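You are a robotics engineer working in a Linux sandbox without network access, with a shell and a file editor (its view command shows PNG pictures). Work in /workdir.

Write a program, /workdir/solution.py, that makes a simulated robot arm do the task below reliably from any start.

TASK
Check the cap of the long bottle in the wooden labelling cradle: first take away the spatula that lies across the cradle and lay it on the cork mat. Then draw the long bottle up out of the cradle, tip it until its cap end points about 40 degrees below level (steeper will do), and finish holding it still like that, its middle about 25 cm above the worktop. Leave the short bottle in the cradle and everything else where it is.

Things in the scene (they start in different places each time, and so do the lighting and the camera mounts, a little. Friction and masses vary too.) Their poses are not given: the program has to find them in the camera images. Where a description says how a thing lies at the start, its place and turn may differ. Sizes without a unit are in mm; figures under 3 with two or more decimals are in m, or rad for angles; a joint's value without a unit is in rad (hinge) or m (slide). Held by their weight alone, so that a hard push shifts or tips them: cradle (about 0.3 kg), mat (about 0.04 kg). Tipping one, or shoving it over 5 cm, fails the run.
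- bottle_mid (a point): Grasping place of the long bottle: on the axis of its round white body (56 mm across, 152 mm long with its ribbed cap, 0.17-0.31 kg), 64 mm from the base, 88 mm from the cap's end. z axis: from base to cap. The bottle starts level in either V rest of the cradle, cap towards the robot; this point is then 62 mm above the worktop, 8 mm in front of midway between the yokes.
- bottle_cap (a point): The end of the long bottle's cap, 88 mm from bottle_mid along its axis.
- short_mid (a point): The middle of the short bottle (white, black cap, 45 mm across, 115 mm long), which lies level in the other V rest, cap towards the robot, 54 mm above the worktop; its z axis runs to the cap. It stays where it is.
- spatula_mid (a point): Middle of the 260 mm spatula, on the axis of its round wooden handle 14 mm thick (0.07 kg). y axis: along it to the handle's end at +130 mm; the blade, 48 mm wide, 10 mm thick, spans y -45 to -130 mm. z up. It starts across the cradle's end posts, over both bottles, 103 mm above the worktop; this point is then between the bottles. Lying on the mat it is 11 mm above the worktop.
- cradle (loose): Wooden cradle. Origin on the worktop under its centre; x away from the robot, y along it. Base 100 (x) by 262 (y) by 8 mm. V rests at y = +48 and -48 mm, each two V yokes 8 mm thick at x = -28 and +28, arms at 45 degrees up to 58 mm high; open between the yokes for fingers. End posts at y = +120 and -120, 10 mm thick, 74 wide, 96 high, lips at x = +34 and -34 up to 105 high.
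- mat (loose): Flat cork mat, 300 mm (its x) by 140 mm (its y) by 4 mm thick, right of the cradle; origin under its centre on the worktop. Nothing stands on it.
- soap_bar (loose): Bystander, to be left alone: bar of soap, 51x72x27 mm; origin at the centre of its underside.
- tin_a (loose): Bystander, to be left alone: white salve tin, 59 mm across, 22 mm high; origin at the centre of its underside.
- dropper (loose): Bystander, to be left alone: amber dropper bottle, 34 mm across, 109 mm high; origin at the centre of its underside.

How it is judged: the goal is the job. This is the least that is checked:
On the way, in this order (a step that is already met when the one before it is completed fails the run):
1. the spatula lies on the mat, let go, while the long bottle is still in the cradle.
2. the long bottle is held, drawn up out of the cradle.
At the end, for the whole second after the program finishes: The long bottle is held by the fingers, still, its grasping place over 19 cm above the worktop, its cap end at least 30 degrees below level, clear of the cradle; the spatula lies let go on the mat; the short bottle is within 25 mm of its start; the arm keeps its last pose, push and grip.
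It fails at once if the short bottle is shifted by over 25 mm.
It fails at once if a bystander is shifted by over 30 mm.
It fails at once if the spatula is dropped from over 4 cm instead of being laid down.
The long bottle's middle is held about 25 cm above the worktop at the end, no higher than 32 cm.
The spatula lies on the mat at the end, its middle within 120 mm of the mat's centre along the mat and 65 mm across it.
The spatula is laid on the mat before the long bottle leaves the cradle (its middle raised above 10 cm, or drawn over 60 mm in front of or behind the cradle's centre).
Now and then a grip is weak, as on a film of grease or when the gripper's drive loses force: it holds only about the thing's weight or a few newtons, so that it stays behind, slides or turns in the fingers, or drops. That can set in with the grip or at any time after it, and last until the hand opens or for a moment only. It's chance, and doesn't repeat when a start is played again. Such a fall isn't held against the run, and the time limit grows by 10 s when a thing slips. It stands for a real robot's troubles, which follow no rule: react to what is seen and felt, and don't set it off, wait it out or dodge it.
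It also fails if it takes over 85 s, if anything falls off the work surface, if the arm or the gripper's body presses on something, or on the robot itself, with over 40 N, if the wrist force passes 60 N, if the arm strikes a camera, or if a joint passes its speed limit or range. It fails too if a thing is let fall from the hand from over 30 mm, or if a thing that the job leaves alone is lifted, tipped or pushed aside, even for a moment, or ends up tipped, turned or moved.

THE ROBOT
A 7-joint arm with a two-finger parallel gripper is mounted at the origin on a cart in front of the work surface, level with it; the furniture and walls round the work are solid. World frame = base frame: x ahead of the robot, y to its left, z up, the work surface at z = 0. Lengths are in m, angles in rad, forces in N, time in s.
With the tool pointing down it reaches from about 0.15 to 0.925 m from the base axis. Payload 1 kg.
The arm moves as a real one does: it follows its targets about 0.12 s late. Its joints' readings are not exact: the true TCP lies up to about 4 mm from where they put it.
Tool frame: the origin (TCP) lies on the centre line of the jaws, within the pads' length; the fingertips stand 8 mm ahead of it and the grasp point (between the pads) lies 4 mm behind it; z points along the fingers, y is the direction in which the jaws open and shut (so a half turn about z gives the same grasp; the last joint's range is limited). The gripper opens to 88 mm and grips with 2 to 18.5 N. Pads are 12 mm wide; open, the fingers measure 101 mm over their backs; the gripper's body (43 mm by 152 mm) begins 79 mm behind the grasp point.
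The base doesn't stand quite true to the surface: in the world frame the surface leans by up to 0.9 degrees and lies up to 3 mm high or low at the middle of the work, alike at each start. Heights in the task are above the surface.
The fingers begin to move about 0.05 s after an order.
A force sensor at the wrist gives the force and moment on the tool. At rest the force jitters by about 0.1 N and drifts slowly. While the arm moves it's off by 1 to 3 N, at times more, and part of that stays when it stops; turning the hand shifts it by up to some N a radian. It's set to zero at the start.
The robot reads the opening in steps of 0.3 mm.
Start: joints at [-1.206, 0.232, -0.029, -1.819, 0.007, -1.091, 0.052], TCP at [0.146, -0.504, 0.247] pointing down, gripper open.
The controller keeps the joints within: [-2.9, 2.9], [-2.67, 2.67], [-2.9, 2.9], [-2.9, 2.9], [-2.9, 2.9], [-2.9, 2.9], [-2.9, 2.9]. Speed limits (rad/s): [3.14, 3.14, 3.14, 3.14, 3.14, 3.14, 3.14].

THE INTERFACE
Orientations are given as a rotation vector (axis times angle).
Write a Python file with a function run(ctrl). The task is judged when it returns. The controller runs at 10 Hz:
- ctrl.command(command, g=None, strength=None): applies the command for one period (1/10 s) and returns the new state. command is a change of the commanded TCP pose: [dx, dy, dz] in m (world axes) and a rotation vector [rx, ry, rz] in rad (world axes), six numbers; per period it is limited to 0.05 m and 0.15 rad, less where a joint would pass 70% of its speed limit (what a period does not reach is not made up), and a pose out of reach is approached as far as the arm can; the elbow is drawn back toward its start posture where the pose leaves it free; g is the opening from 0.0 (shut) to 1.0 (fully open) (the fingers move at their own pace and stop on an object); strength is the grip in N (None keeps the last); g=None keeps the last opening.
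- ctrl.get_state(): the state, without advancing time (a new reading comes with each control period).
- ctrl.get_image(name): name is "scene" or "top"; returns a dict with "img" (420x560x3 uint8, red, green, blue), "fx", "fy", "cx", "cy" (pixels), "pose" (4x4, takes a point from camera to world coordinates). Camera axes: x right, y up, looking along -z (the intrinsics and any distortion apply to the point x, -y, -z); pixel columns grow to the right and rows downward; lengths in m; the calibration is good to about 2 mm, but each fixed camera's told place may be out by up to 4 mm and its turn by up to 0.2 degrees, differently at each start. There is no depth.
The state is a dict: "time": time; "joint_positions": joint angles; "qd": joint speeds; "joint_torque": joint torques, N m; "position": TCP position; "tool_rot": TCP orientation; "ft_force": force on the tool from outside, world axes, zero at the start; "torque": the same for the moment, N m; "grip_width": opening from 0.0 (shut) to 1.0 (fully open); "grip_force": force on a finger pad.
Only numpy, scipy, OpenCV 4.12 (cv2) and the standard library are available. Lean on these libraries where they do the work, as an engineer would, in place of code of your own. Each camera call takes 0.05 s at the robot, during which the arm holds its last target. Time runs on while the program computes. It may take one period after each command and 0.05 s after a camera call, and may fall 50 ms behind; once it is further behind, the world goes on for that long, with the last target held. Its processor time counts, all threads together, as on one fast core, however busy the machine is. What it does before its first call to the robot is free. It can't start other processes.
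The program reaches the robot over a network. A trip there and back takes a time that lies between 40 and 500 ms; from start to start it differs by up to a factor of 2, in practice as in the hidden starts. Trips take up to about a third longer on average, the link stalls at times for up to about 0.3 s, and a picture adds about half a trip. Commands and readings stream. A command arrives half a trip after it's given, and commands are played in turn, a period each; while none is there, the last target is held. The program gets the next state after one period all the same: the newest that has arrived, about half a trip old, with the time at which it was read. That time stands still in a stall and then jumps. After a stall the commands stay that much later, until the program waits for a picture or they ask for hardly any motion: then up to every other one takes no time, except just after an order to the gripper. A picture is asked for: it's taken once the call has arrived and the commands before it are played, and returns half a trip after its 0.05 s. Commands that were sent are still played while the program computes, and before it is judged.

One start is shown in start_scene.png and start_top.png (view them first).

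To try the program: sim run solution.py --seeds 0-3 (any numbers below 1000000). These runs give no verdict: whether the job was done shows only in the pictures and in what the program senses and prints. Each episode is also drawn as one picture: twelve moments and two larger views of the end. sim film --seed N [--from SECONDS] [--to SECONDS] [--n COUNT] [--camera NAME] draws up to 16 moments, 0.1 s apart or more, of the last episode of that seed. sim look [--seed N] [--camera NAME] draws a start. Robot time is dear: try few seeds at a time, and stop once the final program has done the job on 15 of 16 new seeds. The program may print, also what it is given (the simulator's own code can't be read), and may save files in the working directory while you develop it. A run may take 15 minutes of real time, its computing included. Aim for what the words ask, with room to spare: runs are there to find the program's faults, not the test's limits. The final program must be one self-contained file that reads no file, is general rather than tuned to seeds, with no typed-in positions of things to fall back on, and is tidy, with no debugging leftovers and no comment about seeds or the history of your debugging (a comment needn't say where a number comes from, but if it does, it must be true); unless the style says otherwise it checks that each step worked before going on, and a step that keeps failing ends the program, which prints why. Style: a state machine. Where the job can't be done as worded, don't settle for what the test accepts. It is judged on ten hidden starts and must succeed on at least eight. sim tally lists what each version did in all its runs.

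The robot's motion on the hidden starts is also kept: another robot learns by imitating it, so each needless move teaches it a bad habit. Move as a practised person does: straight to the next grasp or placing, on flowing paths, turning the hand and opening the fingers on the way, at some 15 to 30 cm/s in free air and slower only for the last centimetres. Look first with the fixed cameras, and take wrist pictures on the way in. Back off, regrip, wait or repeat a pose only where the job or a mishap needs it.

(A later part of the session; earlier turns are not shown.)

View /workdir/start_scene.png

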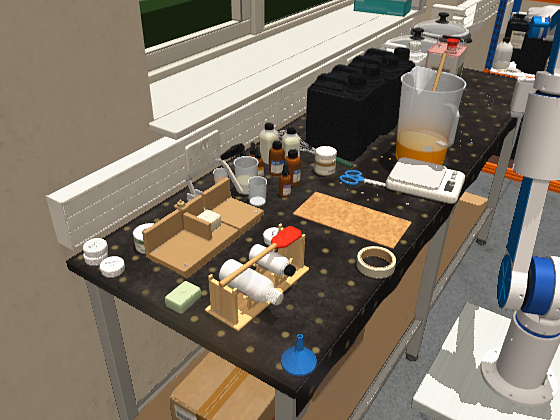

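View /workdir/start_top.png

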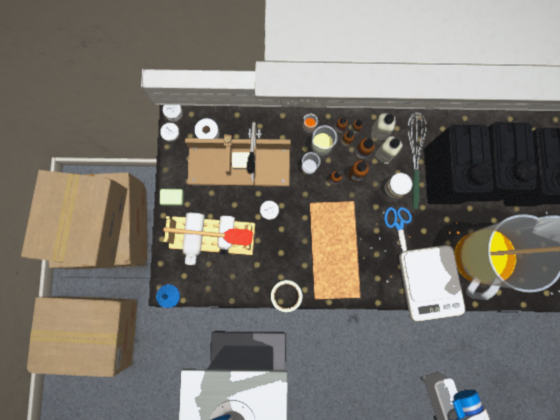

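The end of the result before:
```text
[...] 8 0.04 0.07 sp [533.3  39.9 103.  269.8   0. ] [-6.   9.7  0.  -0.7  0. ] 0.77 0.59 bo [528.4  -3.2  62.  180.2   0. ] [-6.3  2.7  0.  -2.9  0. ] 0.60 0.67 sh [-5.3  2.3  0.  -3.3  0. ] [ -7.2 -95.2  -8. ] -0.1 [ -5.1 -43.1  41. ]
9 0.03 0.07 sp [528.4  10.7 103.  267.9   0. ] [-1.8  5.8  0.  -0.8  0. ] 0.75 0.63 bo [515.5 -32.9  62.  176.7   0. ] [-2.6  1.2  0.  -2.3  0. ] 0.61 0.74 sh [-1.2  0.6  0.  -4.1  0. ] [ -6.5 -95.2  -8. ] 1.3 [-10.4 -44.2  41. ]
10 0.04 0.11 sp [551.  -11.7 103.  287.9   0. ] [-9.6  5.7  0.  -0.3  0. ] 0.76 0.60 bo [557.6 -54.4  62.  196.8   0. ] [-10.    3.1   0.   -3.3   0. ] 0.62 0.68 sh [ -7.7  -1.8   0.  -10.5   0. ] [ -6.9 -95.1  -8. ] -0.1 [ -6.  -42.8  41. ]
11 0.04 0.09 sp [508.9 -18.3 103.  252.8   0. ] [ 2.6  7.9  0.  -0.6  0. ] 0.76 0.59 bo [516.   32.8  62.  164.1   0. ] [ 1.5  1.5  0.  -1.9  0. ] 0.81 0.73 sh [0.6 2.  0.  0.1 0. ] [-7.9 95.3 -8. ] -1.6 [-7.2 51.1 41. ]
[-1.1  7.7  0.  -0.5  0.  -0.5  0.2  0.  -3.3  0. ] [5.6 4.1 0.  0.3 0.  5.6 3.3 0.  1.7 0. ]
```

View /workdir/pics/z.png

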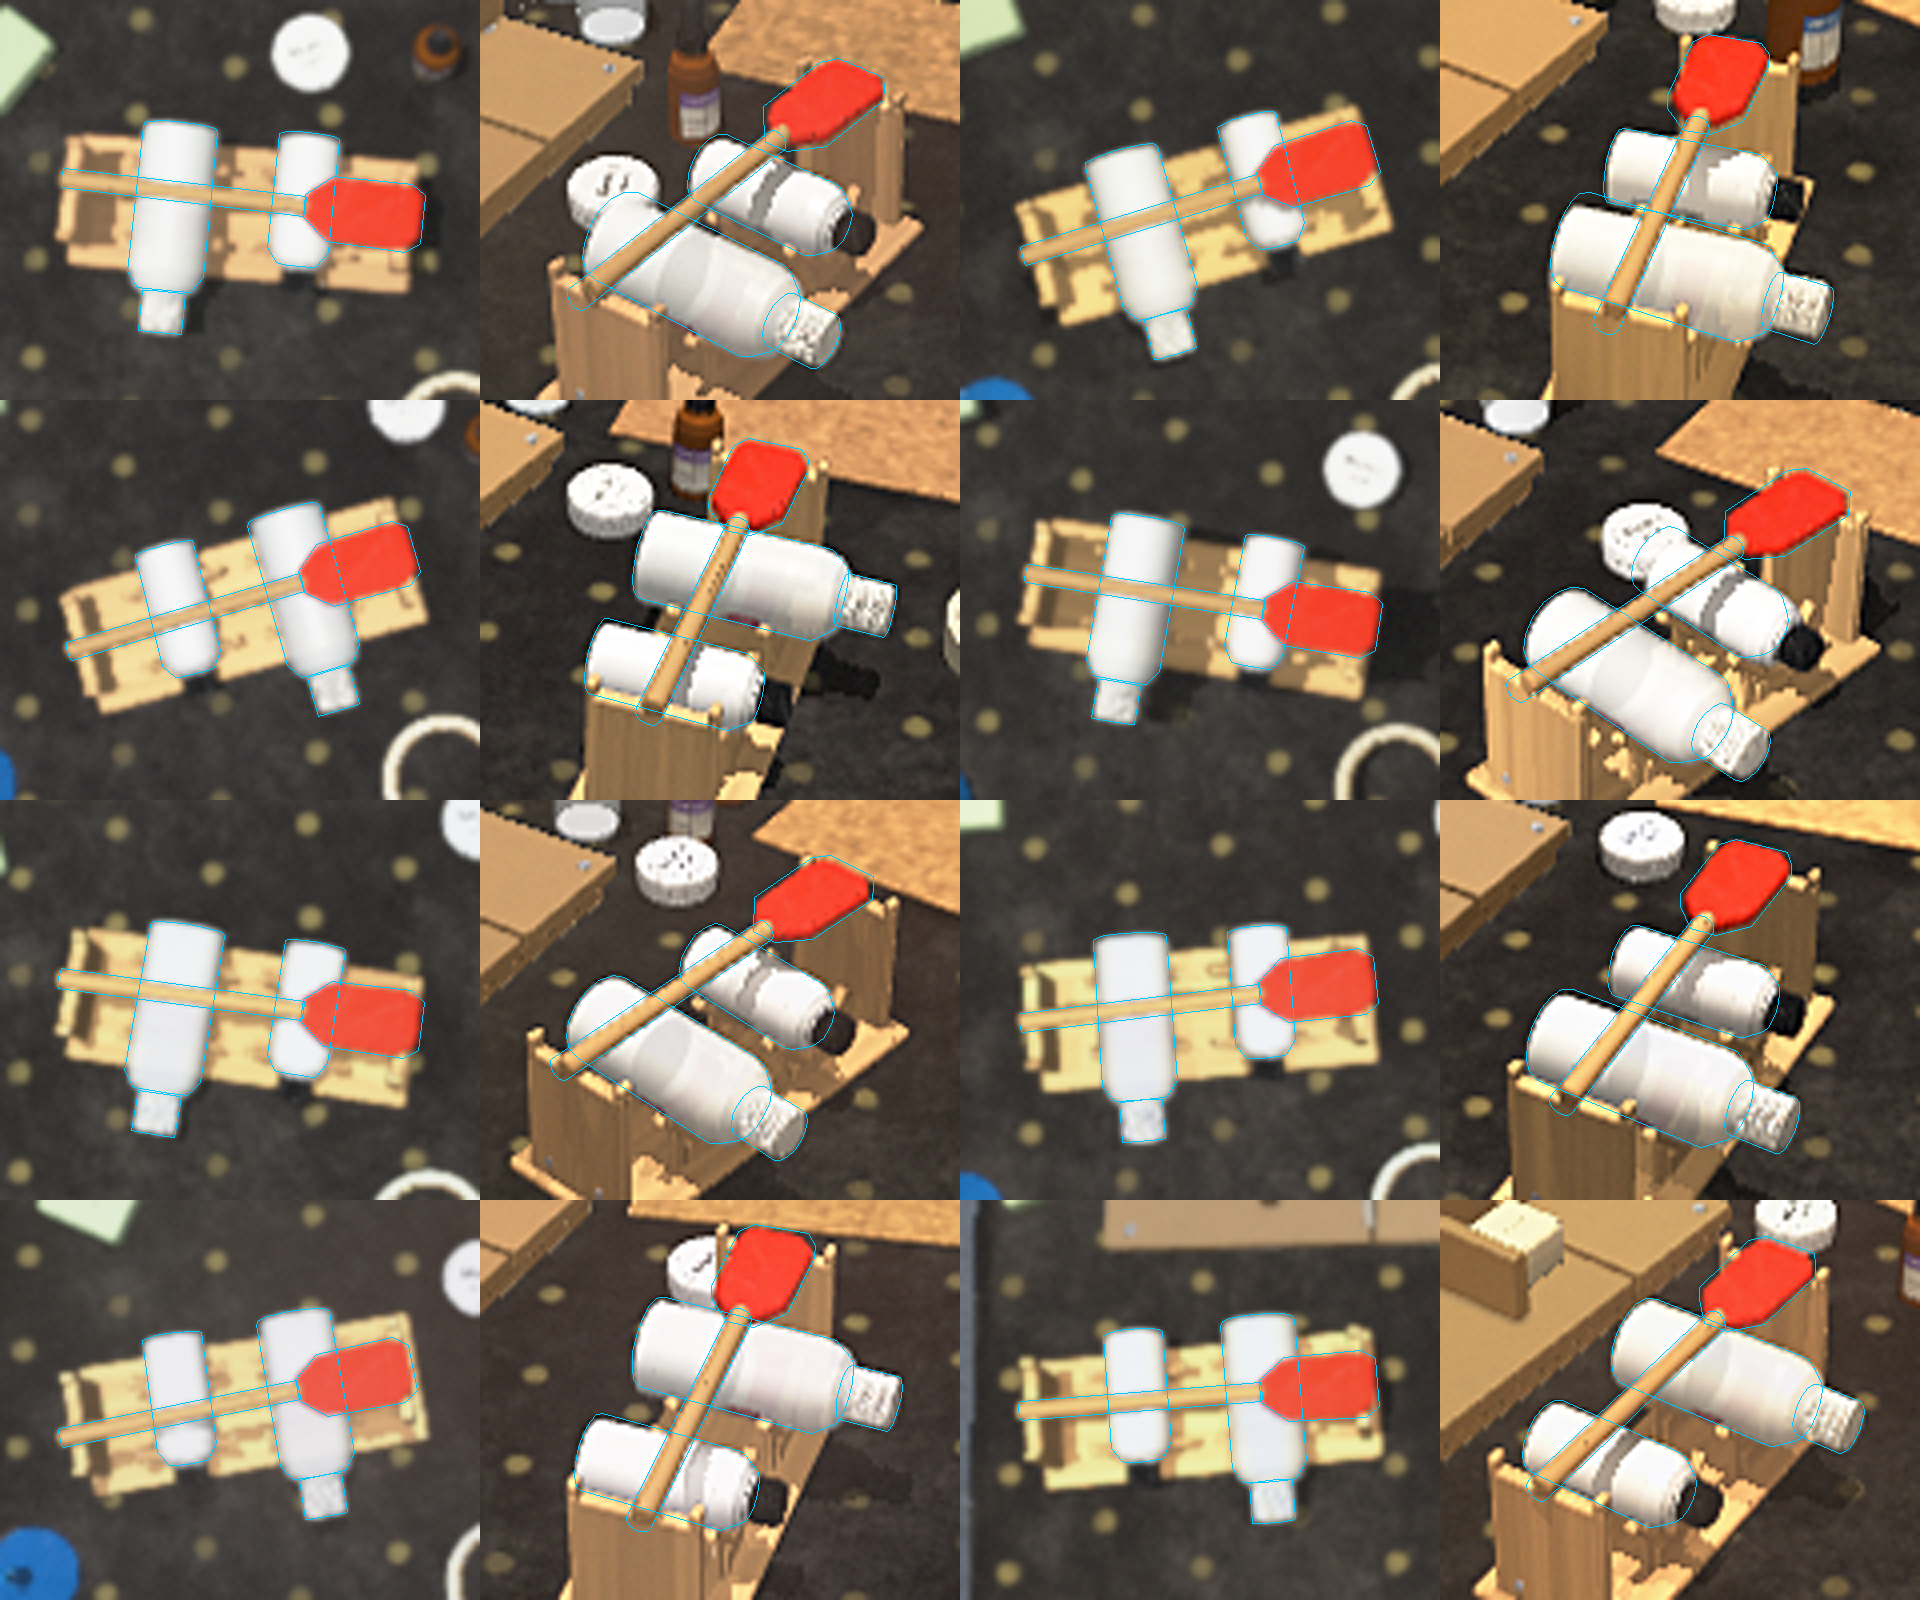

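```bash
cd /workdir; cat > exp1_body.py <<'E'

import pickle,os
def down(yaw, tip=0.0):
    return Rotation.from_euler("ZYX", [yaw, -tip, np.pi])
def rounded(points, radius):
    points=[np.asarray(p,float) for p in points]
    out=[points[0]]
    t=np.linspace(0,1,15)[:,None]
    for a,b,c in zip(points,points[1:],points[2:]):
        la,lc=np.linalg.norm(a-b),np.linalg.norm(c-b)
        p=b+(a-b)*min(radius/la,0.5 if a is not points[0] else 0.8); q=b+(c-b)*min(radius/lc,0.5 if c is not points[-1] else 0.8)
        out+=list((1-t)**2*p+2*t*(1-t)*b+t*t*q)
    out.append(points[-1]); return np.array(out)
class Arm:
    def __init__(s,ctrl):
        s.ctrl=ctrl; s.state=ctrl.get_state(); s.pos=s.state['position'].copy(); s.rot=Rotation.from_rotvec(s.state['tool_rot']); s.log=[]; s.tag=''
    def step(s,pos=None,rot=None,g=None,strength=None):
        pos=s.pos if pos is None else np.array(pos); rot=s.rot if rot is None else rot
        s.state=s.ctrl.command(np.r_[pos-s.pos,(rot*s.rot.inv()).as_rotvec()],g,strength)
        s.pos,s.rot=pos,rot
        s.log.append(dict(s.state,cmd=pos.copy(),crot=rot.as_rotvec(),tag=s.tag))
    def hold(s,n,**k):
        for _ in range(n): s.step(**k)
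    def move(s,pts,rot,turn=(0,0.8),g=None,v=0.27):
        P=rounded([s.pos]+list(pts),0.1)
        S=np.r_[0,np.cumsum(np.linalg.norm(np.diff(P,axis=0),axis=1))];L=S[-1]
        ss=np.linspace(0,L,400)
        vv=np.minimum.reduce([np.full(400,v),np.sqrt(0.02**2+2*0.4*ss),np.sqrt(0.015**2+2*0.2*(L-ss))])
        T=np.r_[0,np.cumsum(np.diff(ss)/((vv[1:]+vv[:-1])/2))]
        n=int(np.ceil(T[-1]/0.1)); r0=s.rot; d=(rot*r0.inv()).as_rotvec()
        for t in np.linspace(0,T[-1],n+1)[1:]:
            x=np.interp(t,T,ss); u=np.clip((t/T[-1]-turn[0])/(turn[1]-turn[0]),0,1); u=u*u*(3-2*u)
            s.step([np.interp(x,S,P[:,i]) for i in range(3)],Rotation.from_rotvec(d*u)*r0,g=g)
def run(ctrl):
    pics={}
    def snap(k):
        pics[k]={n:ctrl.get_image(n) for n in('top','scene')}; pics[k]['state']=ctrl.get_state()
    snap('start'); d=pics['start']
    top,sc=View(d['top']),View(d['scene'])
    n,l,st,ce=cv2.connectedComponentsWithStats((top.maps['red']>0).astype(np.uint8))
    i=1+np.argmax(st[1:,4]); b=top.at_height(ce[i],0.103)
    c=[np.r_[b-0.09*frame(y)[:,0],y,0] for y in np.arange(0,6.28,0.1)]
    sp,q=fit([top],SPATULA,max(c,key=lambda p:top.cover(SPATULA,p)[0]),(0,1,3))
    yaw=sp[3]-np.pi/2
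    c=[np.r_[sp[:2]+(frame(yaw)@[0.008,s*0.048,0])[:2],0.062,yaw,0] for s in(-1,1)]
    bo,r=fit([top],BOTTLE,max(c,key=lambda p:top.cover(BOTTLE,p)[0]),(0,1,3)); bo2,r2=fit([sc],BOTTLE,bo,(0,1))
    off=(bo2-bo)/2; sp+=off; bo+=off
    n,l,st,ce=cv2.connectedComponentsWithStats((top.maps['wood']>0).astype(np.uint8))
    c=[np.r_[top.at_height(ce[i],0.002),y,0] for i in range(1,n) if st[i,4]>3000 for y in np.arange(-1.5,1.5,0.1)]
    c=[p for p in c if -0.5<p[1]<sp[1]-0.15 and 0.3<p[0]<0.8]
    mat,m=fit([top],MAT,max(c,key=lambda p:top.cover(MAT,p)[0]),(0,1,3)); mat+=off
    print(sp,bo,mat,m,off)
    a=Arm(ctrl); Z=np.array([0,0,1.])
    a.tag='app'; a.move([sp[:3]+0.1*Z,sp[:3]-0.002*Z],down(sp[3]),g=0.55); a.hold(10); snap('pre')
    a.tag='close'; a.hold(15,g=0,strength=18.5); snap('closed')
    a.tag='lift'; a.move([sp[:3]+0.09*Z],a.rot); a.hold(12); snap('lift')
    a.tag='carry'; a.move([np.r_[mat[:2],0.193],np.r_[mat[:2],0.028]],down(mat[3]),turn=(0,0.7)); a.hold(10)
    a.tag='touch'; f0=a.state['ft_force'][2]
    for _ in range(70):
        a.step(a.pos-0.0004*Z)
        if a.state['ft_force'][2]-f0>4:break
    a.hold(8); snap('touch')
    a.tag='open'; a.hold(10,g=0.5)
    a.tag='app2'; a.move([np.r_[mat[:2],0.19],np.r_[bo[:2],0.19],bo[:3]-0.004*Z],down(bo[3]+np.pi),g=1.0); a.hold(10); snap('pre2')
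    a.tag='close2'; a.hold(15,g=0); snap('closed2')
    a.tag='lift2'; a.move([bo[:3]+0.07*Z],a.rot); a.hold(12); snap('lift2')
    a.tag='tip'; a.move([np.r_[bo[:2],0.25]],down(bo[3]+np.pi,0.78),turn=(0,1),v=0.08); a.hold(12); snap('end')
    k=len([f for f in os.listdir('data') if f.startswith('e')])
    pickle.dump(dict(log=a.log,pics=pics,sp=sp,bo=bo,mat=mat,off=off),open(f'data/e{k}.pkl','wb'))
E
cat perc.py exp1_body.py > exp1.py; time sim run exp1.py --seeds 0
cat > showlog.py <<'E'
import pickle,sys,numpy as np
from scipy.spatial.transform import Rotation as R
np.set_printoptions(precision=1,suppress=True,linewidth=200,floatmode='fixed')
d=pickle.load(open(sys.argv[1],'rb'))
for i,s in enumerate(d['log']):
    if len(sys.argv)>2 and s['tag'] not in sys.argv[2:]: continue
    print(i,s['tag'],'%.2f'%s['time'],s['cmd']*1000,(s['position']-s['cmd'])*1000,'%.1f'%((R.from_rotvec(s['tool_rot'])*R.from_rotvec(s['crot']).inv()).magnitude()*57.3),'F',s['ft_force'],'T',s['torque']*1000,'w %.1f gf %.1f'%(s['grip_width']*88,s['grip_force']))
E
python3 showlog.py data/e0.pkl | cut -c1-140 | head -190
```

```text
seed 0: ran (37.11 s, 0.08 s of it while the program computed)
  peaks (forces smoothed over 0.04 s; joint_speed as a share of its limit): {'wrist_N': 8.01, 'joint_speed': 0.66}
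  printed:
    [ 5.42997239e-01 -2.26752564e-03  1.03000000e-01  4.59940108e+00
      0.00000000e+00] [0.53657758 0.05276963 0.062      3.05787609 0.        ] [ 0.56755796 -0.30113613  0.002       0.07218685  0.        ] 0.9862815780144062 [-0.0041949  -0.00018888  0.          0.          0.        ]
seed 0 drawn, picture: /workdir/pics/film_13_0.png
1 run
0 app 0.65 [ 147.8 -500.9  245.5] [-2.4 -3.1  0.3] 0.1 F [-0.0  0.0  0.1] T [-12.6   0.8  -9.0] w 88.1 gf 0.0
1 app 0.75 [ 152.6 -494.9  245.0] [-7.2 -9.1  0.8] 0.3 F [0.1 0.1 0.2] T [ 3.7 -5.3 -7.9] w 88.1 gf 0.0
2 app 0.86 [ 159.8 -485.8  244.2] [-13.6 -17.5   1.5] 0.5 F [ 0.0 -0.7  0.1] T [-6.3 15.9 -4.4] w 76.5 gf 0.0
3 app 0.95 [ 169.3 -473.8  243.2] [-20.9 -26.0   2.3] 0.8 F [-0.5 -0.7 -0.3] T [ 0.8 15.9  2.6] w 60.2 gf 0.0
4 app 1.06 [ 181.3 -458.7  241.9] [-26.5 -33.3   3.1] 1.2 F [-0.3  0.3 -0.1] T [-15.2  19.5   2.0] w 49.5 gf 0.0
5 app 1.16 [ 195.6 -440.6  240.4] [-32.3 -41.0   4.0] 1.5 F [ 0.1 -0.1 -0.1] T [-6.1 19.4 18.6] w 48.6 gf 0.0
6 app 1.26 [ 211.8 -420.2  238.6] [-37.9 -48.3   4.7] 1.8 F [-0.6 -0.1 -0.1] T [-20.7   3.6  -8.1] w 48.6 gf 0.0
7 app 1.36 [ 228.2 -399.5  236.9] [-41.5 -52.9   5.1] 2.1 F [-0.2  1.3 -0.8] T [  2.8  15.6 -15.7] w 48.6 gf 0.0
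8 app 1.45 [ 244.6 -378.8  235.1] [-44.1 -56.5   5.4] 2.4 F [-0.1 -1.0 -0.1] T [-11.0   9.5  -7.7] w 48.6 gf 0.0
9 app 1.56 [ 261.0 -358.1  233.3] [-43.0 -55.2   5.4] 2.5 F [-0.7  0.5  0.2] T [11.7  0.3 -3.2] w 48.6 gf 0.0
10 app 1.66 [ 277.4 -337.4  231.6] [-43.0 -55.2   5.5] 2.7 F [ 0.5 -0.1  0.6] T [ 3.6  7.2 -4.1] w 48.6 gf 0.0
11 app 1.75 [ 293.8 -316.7  229.8] [-44.4 -56.9   5.6] 2.9 F [ 0.1  0.7 -0.3] T [5.3 5.6 7.2] w 48.6 gf 0.0
12 app 1.85 [ 310.2 -296.0  228.0] [-44.4 -57.0   5.6] 3.0 F [ 0.7 -0.2 -0.5] T [ -2.5   1.5 -13.4] w 48.6 gf 0.0
13 app 1.96 [ 326.6 -275.3  226.3] [-43.1 -55.3   5.5] 3.0 F [ 0.9 -0.9 -0.2] T [ 0.5  0.2 -5.3] w 48.6 gf 0.0
14 app 2.04 [ 343.0 -254.6  224.5] [-45.9 -58.7   5.8] 3.2 F [ 1.0  0.2 -0.3] T [ 3.7 -8.7 -4.2] w 48.6 gf 0.0
15 app 2.15 [ 359.4 -233.9  222.8] [-44.6 -57.0   5.7] 3.2 F [-0.4  0.6 -0.5] T [ 9.0 -5.3 -2.9] w 48.6 gf 0.0
16 app 2.26 [ 375.8 -213.2  221.0] [-43.2 -55.4   5.6] 3.1 F [0.7 0.4 0.7] T [-2.2 -5.7 -6.2] w 48.6 gf 0.0
17 app 2.36 [ 392.2 -192.5  219.2] [-43.3 -55.4   5.9] 3.0 F [-0.2  0.2 -0.4] T [-0.8 -8.0 -5.6] w 48.6 gf 0.0
18 app 2.45 [ 408.7 -171.8  217.5] [-44.7 -57.1   6.7] 3.0 F [ 0.1  0.7 -0.3] T [ -4.8 -15.2   6.7] w 48.6 gf 0.0
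19 app 2.56 [ 425.1 -151.1  215.7] [-44.5 -54.9   5.8] 2.8 F [ 0.1 -0.1  0.4] T [ -8.1 -22.4 -15.4] w 48.6 gf 0.0
20 app 2.65 [ 441.5 -130.4  213.9] [-46.2 -56.7   5.8] 2.8 F [ 0.7 -0.2  0.1] T [-4.3 -6.5 10.2] w 48.6 gf 0.0
21 app 2.75 [ 457.9 -109.7  212.2] [-46.2 -56.8   5.9] 2.6 F [ 0.9  0.8 -1.1] T [-6.8  0.4 -8.6] w 48.6 gf 0.0
22 app 2.86 [474.3 -89.0 210.4] [-44.9 -55.2   5.8] 2.3 F [ 0.4 -0.7  0.3] T [-6.0 -7.6  4.7] w 48.6 gf 0.0
23 app 2.96 [490.0 -69.1 208.2] [-44.3 -54.5   6.2] 2.1 F [ 0.0 -0.0  0.5] T [ -2.9 -13.4   4.6] w 48.6 gf 0.0
24 app 3.05 [504.4 -51.0 203.5] [-43.5 -53.7   9.4] 1.9 F [ 0.1 -1.0  0.9] T [  5.5 -15.8   2.8] w 48.6 gf 0.0
25 app 3.16 [516.9 -35.2 195.7] [-38.3 -47.5  15.1] 1.6 F [-0.1 -0.2 -0.6] T [  4.9 -16.5  -7.0] w 48.6 gf 0.0
26 app 3.26 [527.1 -22.4 184.8] [-33.4 -41.1  22.8] 1.3 F [1.1 0.1 0.3] T [  2.7 -34.8   7.5] w 48.6 gf 0.0
27 app 3.36 [534.4 -13.1 171.6] [-27.0 -33.1  30.3] 1.0 F [ 0.4 -0.9 -0.3] T [ 9.7 -1.7 -2.3] w 48.6 gf 0.0
28 app 3.45 [539.0  -7.3 157.6] [-20.7 -24.6  36.3] 0.7 F [ 0.2 -0.1  0.9] T [ 10.7 -19.7  -8.4] w 48.6 gf 0.0
29 app 3.56 [541.6  -4.1 144.3] [-13.1 -13.8  37.1] 0.5 F [ 1.0 -1.0 -0.3] T [ 16.6 -24.8   8.6] w 48.6 gf 0.0
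30 app 3.66 [542.7  -2.7 132.4] [-7.7 -7.6 35.4] 0.3 F [ 0.0 -0.3 -0.5] T [ 10.8 -26.2  -3.3] w 48.6 gf 0.0
31 app 3.75 [543.0  -2.3 122.3] [-3.3 -4.1 33.2] 0.2 F [ 0.6 -0.0 -0.2] T [  7.2 -21.9  -5.2] w 48.6 gf 0.0
32 app 3.86 [543.0  -2.3 114.1] [-0.5 -1.7 27.5] 0.1 F [ 0.7 -0.1 -0.1] T [  5.1 -15.0  -3.6] w 48.6 gf 0.0
33 app 3.95 [543.0  -2.3 107.8] [-0.0 -0.9 23.0] 0.1 F [ 0.5  0.3 -0.4] T [ -4.1 -21.1  -1.1] w 48.6 gf 0.0
34 app 4.06 [543.0  -2.3 103.5] [ 0.0 -0.7 16.8] 0.1 F [ 0.6 -0.3  0.5] T [ -9.4 -17.9  14.0] w 48.6 gf 0.0
35 app 4.15 [543.0  -2.3 101.0] [ 0.1 -0.8 12.4] 0.1 F [ 0.5 -0.4 -0.2] T [ 16.1 -21.4   5.6] w 48.6 gf 0.0
36 app 4.25 [543.0  -2.3 101.0] [ 0.1 -0.8  6.7] 0.1 F [ 0.6 -0.5  0.2] T [  6.5 -22.0  -2.7] w 48.6 gf 0.0
37 app 4.36 [543.0  -2.3 101.0] [ 0.1 -0.7  2.6] 0.1 F [ 0.4 -0.1 -0.5] T [  2.7 -12.9  -8.2] w 48.6 gf 0.0
38 app 4.46 [543.0  -2.3 101.0] [-0.1 -0.6  1.0] 0.1 F [ 0.6 -0.0 -0.2] T [ -4.1 -16.4  -4.2] w 48.6 gf 0.0
39 app 4.55 [543.0  -2.3 101.0] [-0.6 -0.6  0.5] 0.1 F [ 0.6  0.1 -0.0] T [ -4.5 -15.1  -1.0] w 48.6 gf 0.0
40 app 4.65 [543.0  -2.3 101.0] [-1.0 -0.6  0.3] 0.2 F [ 0.5 -0.0 -0.1] T [  9.5 -12.9  -6.6] w 48.6 gf 0.0
41 app 4.76 [543.0  -2.3 101.0] [-0.6 -0.6  0.5] 0.1 F [ 0.4 -0.2 -0.1] T [ 0.4 -8.3 -6.8] w 48.6 gf 0.0
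42 app 4.84 [543.0  -2.3 101.0] [-0.3 -0.5  0.6] 0.1 F [ 0.4 -0.0  0.1] T [ -6.7 -20.0   1.8] w 48.6 gf 0.0
43 app 4.96 [543.0  -2.3 101.0] [-0.1 -0.5  0.7] 0.1 F [ 0.4 -0.1 -0.0] T [-4.2 -6.7  0.1] w 48.6 gf 0.0
44 app 5.05 [543.0  -2.3 101.0] [-0.0 -0.5  0.7] 0.1 F [ 0.3 -0.2  0.0] T [  2.4 -19.4   5.0] w 48.6 gf 0.0
45 app 5.16 [543.0  -2.3 101.0] [ 0.0 -0.5  0.7] 0.1 F [ 0.2 -0.2 -0.1] T [ 12.5 -14.6 -13.4] w 48.6 gf 0.0
46 close 5.79 [543.0  -2.3 101.0] [ 0.1 -0.5  0.7] 0.1 F [ 0.5 -0.3  0.1] T [-0.5 -8.0 -1.2] w 48.6 gf 0.0
47 close 5.90 [543.0  -2.3 101.0] [ 0.1 -0.5  0.7] 0.1 F [ 0.4 -0.2  0.0] T [-2.6 -5.1  4.1] w 48.2 gf 0.0
48 close 6.00 [543.0  -2.3 101.0] [ 0.1 -0.5  0.8] 0.1 F [ 0.6 -0.1  0.1] T [  7.2 -18.7  -5.9] w 35.6 gf 0.0
49 close 6.10 [543.0  -2.3 101.0] [ 0.2 -0.6  0.7] 0.1 F [ 0.5 -0.0  0.4] T [ -3.5 -29.5  -4.5] w 17.6 gf 0.0
50 close 6.20 [543.0  -2.3 101.0] [ 0.1 -0.6  0.7] 0.1 F [ 0.5 -0.2  0.1] T [-19.7 -15.9  18.0] w 12.6 gf 18.5
51 close 6.30 [543.0  -2.3 101.0] [ 0.1 -0.6  0.7] 0.1 F [ 0.4 -0.3  0.0] T [-13.8 -26.6  25.8] w 12.6 gf 18.5
52 close 6.40 [543.0  -2.3 101.0] [ 0.1 -0.6  0.7] 0.1 F [ 0.4 -0.4  0.0] T [-30.6 -24.9  17.3] w 12.6 gf 18.5
53 close 6.50 [543.0  -2.3 101.0] [ 0.1 -0.6  0.7] 0.1 F [ 0.5 -0.2  0.1] T [-34.3 -14.1  17.3] w 12.6 gf 18.5
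54 close 6.59 [543.0  -2.3 101.0] [ 0.1 -0.6  0.7] 0.1 F [ 0.5 -0.2  0.0] T [-33.2 -18.8  23.5] w 12.6 gf 18.5
55 close 6.69 [543.0  -2.3 101.0] [ 0.1 -0.6  0.7] 0.1 F [ 0.4 -0.3  0.2] T [-30.5 -23.7  22.5] w 12.6 gf 18.5
56 close 6.79 [543.0  -2.3 101.0] [ 0.1 -0.5  0.7] 0.1 F [ 0.5 -0.3  0.1] T [-42.4 -24.1  20.4] w 12.6 gf 18.5
57 close 6.89 [543.0  -2.3 101.0] [ 0.1 -0.5  0.7] 0.1 F [ 0.5 -0.5  0.4] T [-31.0  -9.6  28.7] w 12.6 gf 18.5
58 close 7.00 [543.0  -2.3 101.0] [ 0.1 -0.5  0.7] 0.1 F [ 0.4 -0.1  0.2] T [-52.8   3.4  20.9] w 12.6 gf 18.5
59 close 7.09 [543.0  -2.3 101.0] [ 0.1 -0.5  0.7] 0.1 F [ 0.3 -0.3  0.1] T [-47.5  -2.7   3.5] w 12.6 gf 18.5
60 close 7.20 [543.0  -2.3 101.0] [ 0.1 -0.5  0.7] 0.1 F [ 0.4 -0.3  0.1] T [-53.4  -1.0  11.7] w 12.6 gf 18.5
61 lift 7.85 [543.0  -2.3 104.8] [ 0.1 -0.4 -3.0] 0.1 F [ 0.5 -0.3  0.0] T [-39.4 -30.8   9.0] w 12.6 gf 18.5
62 lift 7.96 [543.0  -2.3 112.2] [  0.1  -0.4 -10.5] 0.1 F [ 0.6 -0.2  0.1] T [ -9.0 -58.3   8.3] w 12.6 gf 18.5
63 lift 8.05 [543.0  -2.3 123.4] [ -0.6  -0.3 -21.3] 0.2 F [ 0.5  0.2 -1.2] T [ 17.9 -26.8  17.7] w 12.6 gf 18.5
64 lift 8.15 [543.0  -2.3 137.7] [ -1.0  -0.4 -31.4] 0.3 F [-0.1 -0.4 -1.0] T [ 36.4 -18.2  -3.4] w 12.6 gf 18.5
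65 lift 8.25 [543.0  -2.3 151.1] [ -0.6  -0.5 -35.7] 0.2 F [ 0.7 -0.6 -0.9] T [21.2 -5.3 12.6] w 12.6 gf 18.5
66 lift 8.35 [543.0  -2.3 162.7] [ -0.1  -0.5 -34.6] 0.2 F [-0.2 -1.0 -0.3] T [ 22.1 -27.9   6.2] w 12.6 gf 18.5
67 lift 8.45 [543.0  -2.3 172.5] [  0.3  -0.5 -30.1] 0.1 F [-0.3 -0.3 -0.4] T [ 26.1 -21.5 -12.2] w 12.6 gf 18.5
68 lift 8.54 [543.0  -2.3 180.4] [  0.5  -0.5 -26.0] 0.1 F [ 0.6 -0.1 -0.9] T [ 19.6 -16.4  -3.1] w 12.6 gf 18.5
69 lift 8.65 [543.0  -2.3 186.4] [  0.4  -0.5 -20.1] 0.1 F [ 0.4 -1.3 -1.3] T [ 18.5 -13.8   2.8] w 12.6 gf 18.5
70 lift 8.75 [543.0  -2.3 190.6] [  0.3  -0.5 -15.2] 0.1 F [ 1.0  0.1 -0.5] T [ 17.9 -15.3   2.1] w 12.6 gf 18.5
71 lift 8.85 [543.0  -2.3 193.0] [  0.2  -0.5 -10.4] 0.1 F [ 0.0  0.1 -1.2] T [ 27.0 -12.7   0.1] w 12.6 gf 18.5
72 lift 8.95 [543.0  -2.3 193.0] [ 0.1 -0.5 -4.9] 0.1 F [-0.4 -0.5 -0.9] T [ 24.0 -11.3  -5.7] w 12.6 gf 18.5
73 lift 9.05 [543.0  -2.3 193.0] [ 0.1 -0.5 -1.3] 0.1 F [ 0.1 -0.5 -0.6] T [ 24.6 -17.7  -7.5] w 12.6 gf 18.5
74 lift 9.15 [543.0  -2.3 193.0] [ 0.1 -0.5  0.3] 0.1 F [ 0.5 -0.2 -0.7] T [ 20.4 -19.3   3.2] w 12.6 gf 18.5
75 lift 9.26 [543.0  -2.3 193.0] [-0.0 -0.5  0.6] 0.1 F [ 0.3 -0.2 -0.7] T [ 19.3 -20.2   0.4] w 12.6 gf 18.5
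76 lift 9.35 [543.0  -2.3 193.0] [-0.1 -0.5  0.7] 0.1 F [ 0.5 -0.2 -0.8] T [ 18.3 -13.9   5.5] w 12.6 gf 18.5
77 lift 9.45 [543.0  -2.3 193.0] [-0.0 -0.5  0.9] 0.1 F [ 0.4 -0.1 -0.8] T [ 11.1 -19.7  -2.4] w 12.6 gf 18.5
78 lift 9.56 [543.0  -2.3 193.0] [ 0.0 -0.5  1.1] 0.1 F [ 0.6 -0.0 -0.7] T [ 15.3 -13.2  -5.4] w 12.6 gf 18.5
79 lift 9.65 [543.0  -2.3 193.0] [ 0.1 -0.5  1.2] 0.1 F [ 0.4 -0.4 -0.6] T [ 12.5 -12.3   2.2] w 12.6 gf 18.5
80 lift 9.76 [543.0  -2.3 193.0] [ 0.1 -0.5  1.3] 0.1 F [ 0.4 -0.3 -0.7] T [  4.4 -16.2  -6.9] w 12.6 gf 18.5
81 lift 9.86 [543.0  -2.3 193.0] [ 0.1 -0.5  1.4] 0.1 F [ 0.2 -0.2 -0.8] T [ 14.8 -24.4   6.1] w 12.6 gf 18.5
82 lift 9.95 [543.0  -2.3 193.0] [ 0.1 -0.5  1.2] 0.1 F [ 0.4 -0.2 -0.6] T [ 14.1 -11.9   3.9] w 12.6 gf 18.5
83 lift 10.04 [543.0  -2.3 193.0] [ 0.1 -0.5  1.0] 0.1 F [ 0.3 -0.2 -0.7] T [  7.9 -16.6  -2.8] w 12.6 gf 18.5
84 carry 10.70 [543.3  -6.2 193.0] [-0.3  3.4  0.7] 1.0 F [ 0.5 -0.2 -0.7] T [ 27.8 -20.6  14.0] w 12.6 gf 18.5
85 carry 10.81 [544.0 -14.0 193.0] [-0.9 11.3  0.7] 3.6 F [ 0.3 -0.4 -0.6] T [  9.8 -17.5  -1.7] w 12.6 gf 18.5
86 carry 10.91 [544.9 -25.7 193.0] [-1.7 21.8  0.7] 7.1 F [ 1.0 -0.0 -0.8] T [ 47.0 -24.3   7.7] w 12.6 gf 18.5
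87 carry 11.00 [546.2 -41.4 193.0] [-2.6 32.0  0.8] 11.1 F [ 0.6 -0.1 -1.1] T [ 48.8 -13.0   5.2] w 12.6 gf 18.5
88 carry 11.11 [547.8 -60.9 193.0] [-3.5 41.4  0.8] 14.4 F [ 0.3 -0.6 -1.1] T [31.0  1.9  4.5] w 12.6 gf 18.5
89 carry 11.21 [549.7 -84.3 193.0] [-4.4 51.9  0.8] 17.2 F [-0.3  1.3 -1.4] T [ 44.3 -23.9   2.3] w 12.6 gf 18.5
90 carry 11.31 [ 551.9 -110.8  193.0] [-5.1 61.5  0.9] 19.4 F [-0.2 -0.7 -0.3] T [36.0 15.0 -0.8] w 12.6 gf 18.5
91 carry 11.41 [ 554.1 -137.4  193.0] [-5.5 67.3  0.9] 21.0 F [ 0.6 -1.1 -2.1] T [43.4 -0.7  7.6] w 12.6 gf 18.5
92 carry 11.51 [ 556.3 -164.0  193.0] [-5.6 69.5  0.9] 22.1 F [ 0.0  0.1 -2.3] T [35.4 12.8  1.7] w 12.6 gf 18.5
93 carry 11.61 [ 558.5 -190.6  193.0] [-5.7 69.9  0.9] 22.5 F [-1.1 -0.6 -0.6] T [31.6 12.8 -0.4] w 12.6 gf 18.5
94 carry 11.71 [ 560.7 -217.2  192.2] [-5.7 69.8  1.6] 22.4 F [-1.0 -0.5 -0.1] T [27.5 30.4  9.1] w 12.6 gf 18.5
95 carry 11.80 [ 562.8 -243.3  187.2] [-6.0 71.5  6.6] 22.3 F [-1.3 -0.1 -0.2] T [22.6 38.4 11.7] w 12.6 gf 18.5
96 carry 11.90 [ 564.7 -266.5  176.0] [-5.7 68.1 17.5] 21.0 F [-0.3 -0.7 -0.7] T [ 7.8 62.5 14.5] w 12.6 gf 18.5
97 carry 12.00 [ 566.1 -283.5  159.3] [-4.7 58.5 32.0] 19.0 F [-0.6 -1.2 -1.3] T [-8.5 60.8 14.6] w 12.6 gf 18.5
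98 carry 12.10 [ 566.9 -293.7  139.9] [-3.7 43.5 44.7] 16.4 F [-1.1 -0.4 -1.1] T [-13.6  58.8   4.8] w 12.6 gf 18.5
99 carry 12.20 [ 567.4 -298.9  120.5] [-2.5 27.2 51.5] 13.2 F [-1.0 -1.7  0.7] T [-26.4  74.7  14.8] w 12.6 gf 18.5
100 carry 12.30 [ 567.5 -300.8  102.5] [-1.7 13.8 52.2] 9.4 F [-1.8 -0.5 -1.2] T [-25.1  61.9  16.6] w 12.6 gf 18.5
101 carry 12.40 [ 567.6 -301.1   86.3] [-0.1  4.4 50.0] 5.2 F [-2.4 -0.3 -1.4] T [-38.7  76.9   9.3] w 12.6 gf 18.5
102 carry 12.51 [ 567.6 -301.1   72.1] [ 0.3 -0.3 43.9] 2.1 F [-2.0  0.4 -1.3] T [-44.7  78.3  20.0] w 12.6 gf 18.5
103 carry 12.60 [ 567.6 -301.1   59.9] [ 1.0 -0.5 40.1] 0.7 F [-1.1  0.2 -0.2] T [-26.3  56.0  10.6] w 12.6 gf 18.5
104 carry 12.69 [ 567.6 -301.1   49.6] [ 0.9 -1.1 35.8] 0.3 F [-1.8 -1.1 -0.8] T [-31.5  78.4   5.5] w 12.6 gf 18.5
105 carry 12.81 [ 567.6 -301.1   41.3] [ 0.4 -1.1 27.8] 0.2 F [-1.7 -0.4 -0.7] T [-28.5  63.6  10.1] w 12.6 gf 18.5
106 carry 12.91 [ 567.6 -301.1   34.9] [ 0.2 -0.9 22.5] 0.1 F [-1.5 -0.9 -1.1] T [-34.1  71.3  12.0] w 12.6 gf 18.5
107 carry 13.00 [ 567.6 -301.1   30.5] [ 0.2 -0.7 17.9] 0.1 F [-1.3 -1.3 -0.7] T [-24.2  62.8  12.5] w 12.6 gf 18.5
108 carry 13.09 [ 567.6 -301.1   28.0] [ 0.2 -0.6 13.2] 0.1 F [-1.2 -0.4 -0.8] T [-22.2  67.7  18.6] w 12.6 gf 18.5
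109 carry 13.20 [ 567.6 -301.1   28.0] [ 0.1 -0.5  6.8] 0.1 F [-1.5 -0.7 -0.4] T [-18.6  67.2  12.6] w 12.6 gf 18.5
110 carry 13.30 [ 567.6 -301.1   28.0] [ 0.1 -0.5  2.9] 0.1 F [-1.2 -0.9 -1.2] T [-34.1  71.5   3.8] w 12.6 gf 18.5
111 carry 13.40 [ 567.6 -301.1   28.0] [-0.0 -0.4  1.1] 0.1 F [-1.5 -0.7 -0.7] T [-25.8  75.8  -4.2] w 12.6 gf 18.5
112 carry 13.50 [ 567.6 -301.1   28.0] [-0.3 -0.3  0.7] 0.1 F [-1.7 -0.6 -0.7] T [-22.4  79.9   8.9] w 12.6 gf 18.5
113 carry 13.61 [ 567.6 -301.1   28.0] [-0.7 -0.1  0.4] 0.0 F [-1.5 -0.6 -0.6] T [-19.9  88.0  11.1] w 12.6 gf 18.5
114 carry 13.70 [ 567.6 -301.1   28.0] [-0.7 -0.1  0.4] 0.0 F [-1.5 -0.7 -0.7] T [-22.7  73.8  12.2] w 12.6 gf 18.5
115 carry 13.81 [ 567.6 -301.1   28.0] [-0.3 -0.3  0.6] 0.1 F [-1.7 -0.8 -0.6] T [-13.8  62.5  11.3] w 12.6 gf 18.5
116 carry 13.90 [ 567.6 -301.1   28.0] [-0.2 -0.4  0.6] 0.1 F [-1.6 -0.8 -0.5] T [-22.7  83.5   6.2] w 12.6 gf 18.5
117 carry 14.01 [ 567.6 -301.1   28.0] [-0.1 -0.4  0.7] 0.1 F [-1.7 -0.6 -0.5] T [-31.3  76.5  23.3] w 12.6 gf 18.5
118 carry 14.10 [ 567.6 -301.1   28.0] [-0.0 -0.4  0.7] 0.1 F [-1.7 -0.6 -0.4] T [-30.4  77.0  11.1] w 12.6 gf 18.5
119 touch 14.20 [ 567.6 -301.1   27.6] [ 0.0 -0.5  1.1] 0.1 F [-1.4 -0.6 -0.7] T [-21.5  67.5  17.7] w 12.6 gf 18.5
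120 touch 14.30 [ 567.6 -301.1   27.2] [ 0.0 -0.5  1.5] 0.1 F [-1.5 -0.6 -0.6] T [-26.4  73.5  10.7] w 12.6 gf 18.5
121 touch 14.41 [ 567.6 -301.1   26.8] [ 0.1 -0.5  1.8] 0.1 F [-1.5 -0.7 -0.6] T [-15.1  74.9   8.9] w 12.6 gf 18.5
122 touch 14.50 [ 567.6 -301.1   26.4] [ 0.1 -0.5  1.8] 0.1 F [-1.5 -0.5 -0.6] T [-22.9  67.2  20.4] w 12.6 gf 18.5
123 touch 14.60 [ 567.6 -301.1   26.0] [ 0.1 -0.5  1.8] 0.1 F [-1.5 -0.5 -0.5] T [-26.8  60.1   9.9] w 12.6 gf 18.5
124 touch 14.69 [ 567.6 -301.1   25.6] [ 0.1 -0.5  1.8] 0.1 F [-1.5 -0.7 -0.7] T [-26.5  67.2   2.1] w 12.6 gf 18.5
125 touch 14.81 [ 567.6 -301.1   25.2] [ 0.1 -0.5  1.8] 0.1 F [-1.3 -0.6 -0.6] T [-30.7  53.1  12.6] w 12.6 gf 18.5
126 touch 14.90 [ 567.6 -301.1   24.8] [ 0.1 -0.5  1.8] 0.1 F [-1.7 -0.9 -0.7] T [-20.0  65.3  13.3] w 12.6 gf 18.5
127 touch 15.00 [ 567.6 -301.1   24.4] [ 0.1 -0.5  1.8] 0.1 F [-1.6 -0.8 -0.8] T [-36.9  63.2  11.9] w 12.6 gf 18.5
128 touch 15.10 [ 567.6 -301.1   24.0] [ 0.1 -0.5  1.8] 0.1 F [-1.4 -0.5 -0.5] T [-26.0  69.8  19.7] w 12.6 gf 18.5
129 touch 15.20 [ 567.6 -301.1   23.6] [ 0.1 -0.5  1.8] 0.1 F [-1.6 -0.9 -0.6] T [-38.2  72.2   9.8] w 12.6 gf 18.5
130 touch 15.30 [ 567.6 -301.1   23.2] [ 0.1 -0.5  1.8] 0.1 F [-1.5 -0.8 -0.7] T [-31.0  77.2  15.1] w 12.6 gf 18.5
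131 touch 15.41 [ 567.6 -301.1   22.8] [ 0.1 -0.5  1.8] 0.1 F [-1.5 -0.9 -0.4] T [-33.9  76.8  -0.8] w 12.6 gf 18.5
132 touch 15.50 [ 567.6 -301.1   22.4] [ 0.1 -0.5  1.8] 0.1 F [-1.4 -0.9 -0.6] T [-43.8  63.2   7.1] w 12.6 gf 18.5
133 touch 15.60 [ 567.6 -301.1   22.0] [ 0.1 -0.5  1.8] 0.1 F [-1.5 -1.1 -0.5] T [-38.1  80.6  12.8] w 12.6 gf 18.5
134 touch 15.71 [ 567.6 -301.1   21.6] [ 0.1 -0.5  1.8] 0.1 F [-1.3 -0.6 -0.5] T [-24.8  65.7  11.8] w 12.6 gf 18.5
135 touch 15.80 [ 567.6 -301.1   21.2] [ 0.1 -0.5  1.8] 0.1 F [-1.4 -0.6 -0.7] T [-33.8  63.2  19.4] w 12.6 gf 18.5
136 touch 15.90 [ 567.6 -301.1   20.8] [ 0.1 -0.5  1.8] 0.1 F [-1.4 -0.7 -0.7] T [-6.5 66.4 20.1] w 12.6 gf 18.5
137 touch 16.01 [ 567.6 -301.1   20.4] [ 0.1 -0.5  1.8] 0.1 F [-1.5 -0.6 -0.5] T [-21.9  73.9  14.3] w 12.6 gf 18.5
138 touch 16.11 [ 567.6 -301.1   20.0] [ 0.1 -0.5  1.8] 0.1 F [-1.5 -0.7 -0.7] T [-4.9 62.1 20.9] w 12.6 gf 18.5
139 touch 16.20 [ 567.6 -301.1   19.6] [ 0.1 -0.5  1.8] 0.1 F [-1.4 -0.8 -0.8] T [-23.4  76.0   1.3] w 12.6 gf 18.5
140 touch 16.31 [ 567.6 -301.1   19.2] [ 0.1 -0.5  1.8] 0.1 F [-1.5 -0.9 -0.6] T [-31.1  55.2  18.1] w 12.6 gf 18.5
141 touch 16.40 [ 567.6 -301.1   18.8] [ 0.1 -0.5  1.8] 0.1 F [-1.8 -0.8 -0.6] T [-26.7  82.2  22.4] w 12.6 gf 18.5
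142 touch 16.49 [ 567.6 -301.1   18.4] [ 0.1 -0.5  1.8] 0.1 F [-1.5 -0.7 -0.6] T [-14.8  55.1  -0.9] w 12.6 gf 18.5
143 touch 16.61 [ 567.6 -301.1   18.0] [ 0.1 -0.5  1.8] 0.1 F [-1.4 -0.6 -0.8] T [-33.9  88.0  20.2] w 12.6 gf 18.5
144 touch 16.70 [ 567.6 -301.1   17.6] [ 0.1 -0.5  1.8] 0.1 F [-1.6 -0.6 -0.7] T [-19.9  64.0  17.7] w 12.6 gf 18.5
145 touch 16.81 [ 567.6 -301.1   17.2] [ 0.1 -0.5  1.8] 0.1 F [-1.6 -0.5 -0.7] T [-11.8  78.2  10.1] w 12.6 gf 18.5
146 touch 16.90 [ 567.6 -301.1   16.8] [ 0.1 -0.5  1.8] 0.1 F [-1.2 -0.6 -0.6] T [-20.5  71.8  23.6] w 12.6 gf 18.5
147 touch 17.00 [ 567.6 -301.1   16.4] [ 0.1 -0.5  1.8] 0.1 F [-1.4 -0.8 -0.6] T [-24.4  69.5  11.9] w 12.6 gf 18.5
148 touch 17.09 [ 567.6 -301.1   16.0] [ 0.1 -0.5  1.8] 0.1 F [-1.4 -0.8 -0.4] T [-23.9  57.3  -4.9] w 12.6 gf 18.5
149 touch 17.20 [ 567.6 -301.1   15.6] [ 0.1 -0.5  1.8] 0.1 F [-1.3 -0.9 -0.6] T [-35.3  76.4  17.0] w 12.6 gf 18.5
150 touch 17.31 [ 567.6 -301.1   15.2] [ 0.1 -0.5  1.8] 0.1 F [-1.7 -0.7 -0.7] T [-29.6  68.3   7.0] w 12.6 gf 18.5
151 touch 17.41 [ 567.6 -301.1   14.8] [ 0.1 -0.5  1.8] 0.1 F [-1.3 -0.7 -0.8] T [-25.3  62.8  27.1] w 12.6 gf 18.5
152 touch 17.51 [ 567.6 -301.1   14.4] [ 0.1 -0.5  1.8] 0.1 F [-1.5 -1.0 -0.8] T [-42.1  71.5   6.4] w 12.6 gf 18.5
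153 touch 17.61 [ 567.6 -301.1   14.0] [ 0.1 -0.5  1.8] 0.1 F [-1.6 -0.5 -0.8] T [-34.7  69.4  19.2] w 12.6 gf 18.5
154 touch 17.70 [ 567.6 -301.1   13.6] [ 0.1 -0.5  1.8] 0.1 F [-1.6 -0.8 -0.8] T [-27.8  73.2  10.8] w 12.6 gf 18.5
155 touch 17.81 [ 567.6 -301.1   13.2] [ 0.1 -0.5  1.8] 0.1 F [-1.6 -0.7 -0.8] T [-33.6  73.8   6.1] w 12.6 gf 18.5
156 touch 17.90 [ 567.6 -301.1   12.8] [ 0.1 -0.5  1.8] 0.1 F [-1.6 -0.5 -0.7] T [-16.4  71.1   8.9] w 12.6 gf 18.5
157 touch 18.00 [ 567.6 -301.1   12.4] [ 0.1 -0.5  1.8] 0.1 F [-1.5 -0.5 -0.6] T [-19.7  69.4   9.2] w 12.6 gf 18.5
158 touch 18.10 [ 567.6 -301.1   12.0] [ 0.1 -0.5  1.8] 0.1 F [-1.5 -0.8 -0.7] T [-34.5  59.6  14.7] w 12.6 gf 18.5
159 touch 18.20 [ 567.6 -301.1   11.6] [ 0.1 -0.5  1.8] 0.1 F [-1.5 -0.8 -0.8] T [-19.0  79.4  12.9] w 12.6 gf 18.5
160 touch 18.30 [ 567.6 -301.1   11.2] [ 0.1 -0.5  1.8] 0.1 F [-1.2 -0.8 -0.6] T [-16.0  68.1   6.6] w 12.6 gf 18.5
161 touch 18.41 [ 567.6 -301.1   10.8] [ 0.1 -0.5  1.8] 0.1 F [-1.5 -0.8 -0.5] T [-30.4  81.5  21.2] w 12.6 gf 18.5
162 touch 18.50 [ 567.6 -301.1   10.4] [ 0.1 -0.5  1.8] 0.1 F [-1.5 -1.0 -0.6] T [-24.0  70.7   9.5] w 12.6 gf 18.5
163 touch 18.60 [ 567.6 -301.1   10.0] [ 0.1 -0.5  1.8] 0.1 F [-1.7 -0.7 -0.4] T [-26.4  66.9  14.6] w 12.6 gf 18.5
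164 touch 18.71 [ 567.6 -301.1    9.6] [ 0.1 -0.5  1.8] 0.1 F [-1.4 -0.6 -0.5] T [-26.5  58.5  12.9] w 12.6 gf 18.5
165 touch 18.81 [ 567.6 -301.1    9.2] [ 0.1 -0.5  1.8] 0.1 F [-1.3 -0.5 -0.5] T [-24.7  76.6  10.2] w 12.6 gf 18.5
166 touch 18.90 [ 567.6 -301.1    8.8] [ 0.1 -0.5  1.8] 0.1 F [-1.4 -0.8 -0.7] T [-21.4  58.1  12.7] w 12.6 gf 18.5
167 touch 19.00 [ 567.6 -301.1    8.4] [ 0.1 -0.5  1.8] 0.1 F [-1.6 -1.1 -0.6] T [-29.9  58.9   9.2] w 12.6 gf 18.5
168 touch 19.09 [ 567.6 -301.1    8.0] [ 0.1 -0.5  1.9] 0.1 F [-1.5 -1.0 -0.7] T [-26.0  61.4  16.7] w 12.6 gf 18.5
169 touch 19.20 [ 567.6 -301.1    7.6] [ 0.1 -0.5  1.8] 0.1 F [-1.5 -0.8 -0.4] T [-19.5  65.0  14.9] w 12.6 gf 18.5
170 touch 19.30 [ 567.6 -301.1    7.2] [ 0.1 -0.5  1.8] 0.1 F [-1.7 -0.7 -0.4] T [-10.5  57.9  12.9] w 12.6 gf 18.5
171 touch 19.40 [ 567.6 -301.1    6.8] [ 0.1 -0.5  1.9] 0.1 F [-1.6 -0.9 -0.6] T [-22.6  63.3   6.5] w 12.6 gf 18.5
172 touch 19.51 [ 567.6 -301.1    6.4] [ 0.1 -0.5  1.8] 0.1 F [-1.5 -0.8 -0.4] T [-11.6  53.1   7.0] w 12.6 gf 18.5
173 touch 19.60 [ 567.6 -301.1    6.0] [ 0.1 -0.5  1.9] 0.1 F [-1.3 -0.6 -0.4] T [-11.6  35.6   6.8] w 12.6 gf 18.5
174 touch 19.70 [ 567.6 -301.1    5.6] [ 0.2 -0.6  2.0] 0.1 F [-1.6 -0.4  1.0] T [27.7 86.2 17.5] w 12.6 gf 19.1
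175 touch 19.81 [ 567.6 -301.1    5.2] [ 0.2 -0.6  2.3] 0.1 F [-2.1  0.0  2.7] T [135.6 197.4  22.5] w 12.6 gf 19.7
176 touch 19.90 [ 567.6 -301.1    4.8] [ 0.2 -0.6  2.6] 0.1 F [-3.1  0.4  4.7] T [218.2 315.4  21.3] w 12.6 gf 20.6
177 touch 20.00 [ 567.6 -301.1    4.8] [ 0.3 -0.6  2.5] 0.1 F [-3.5  1.0  6.8] T [315.8 436.1  33.4] w 12.6 gf 21.5
178 touch 20.11 [ 567.6 -301.1    4.8] [ 0.6 -0.9  2.5] 0.2 F [-3.3  0.7  7.4] T [309.1 424.3  27.7] w 12.6 gf 21.9
179 touch 20.21 [ 567.6 -301.1    4.8] [ 0.7 -0.9  2.5] 0.2 F [-3.6  1.0  7.6] T [322.3 437.9  26.9] w 12.6 gf 22.0
180 touch 20.31 [ 567.6 -301.1    4.8] [ 0.7 -1.0  2.5] 0.2 F [-3.7  1.1  7.7] T [325.5 438.9  23.5] w 12.6 gf 22.0
181 touch 20.40 [ 567.6 -301.1    4.8] [ 0.7 -1.0  2.5] 0.2 F [-3.7  0.9  7.6] T [313.6 441.2  20.1] w 12.6 gf 22.0
182 touch 20.51 [ 567.6 -301.1    4.8] [ 0.7 -1.0  2.5] 0.2 F [-3.5  1.0  7.6] T [318.8 441.4  39.2] w 12.6 gf 22.0
183 touch 20.60 [ 567.6 -301.1    4.8] [ 0.7 -1.0  2.5] 0.2 F [-3.5  0.9  7.7] T [325.5 455.5  38.7] w 12.6 gf 22.0
184 touch 20.71 [ 567.6 -301.1    4.8] [ 0.7 -1.0  2.5] 0.2 F [-3.6  1.1  7.6] T [323.0 428.2  23.3] w 12.6 gf 22.0
185 open 21.35 [ 567.6 -301.1    4.8] [ 0.7 -1.0  2.5] 0.2 F [-3.6  0.9  7.6] T [317.6 440.5  28.6] w 12.6 gf 22.0
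186 open 21.44 [ 567.6 -301.1    4.8] [ 0.7 -1.0  2.5] 0.2 F [-3.6  1.0  7.8] T [306.7 435.4  28.2] w 12.6 gf 22.0
187 open 21.55 [ 567.6 -301.1    4.8] [ 1.5 -3.0  2.7] 0.4 F [-1.9 -2.3  4.5] T [-279.0   53.1    9.4] w 25.6 gf 2.2
188 open 21.65 [ 567.6 -301.1    4.8] [ 1.8 -3.2  2.8] 0.5 F [-1.3 -2.4  5.6] T [-274.3   48.2   10.1] w 40.6 gf 2.9
189 open 21.75 [ 567.6 -301.1    4.8] [ 1.9 -3.2  2.8] 0.5 F [-1.4 -2.5  5.5] T [-284.5   58.8    1.3] w 43.6 gf 2.8

real	1m46.586s
user	0m0.034s
sys	0m0.015s
Exception ignored on flushing sys.stdout:
BrokenPipeError: [Errno 32] Broken pipe
```

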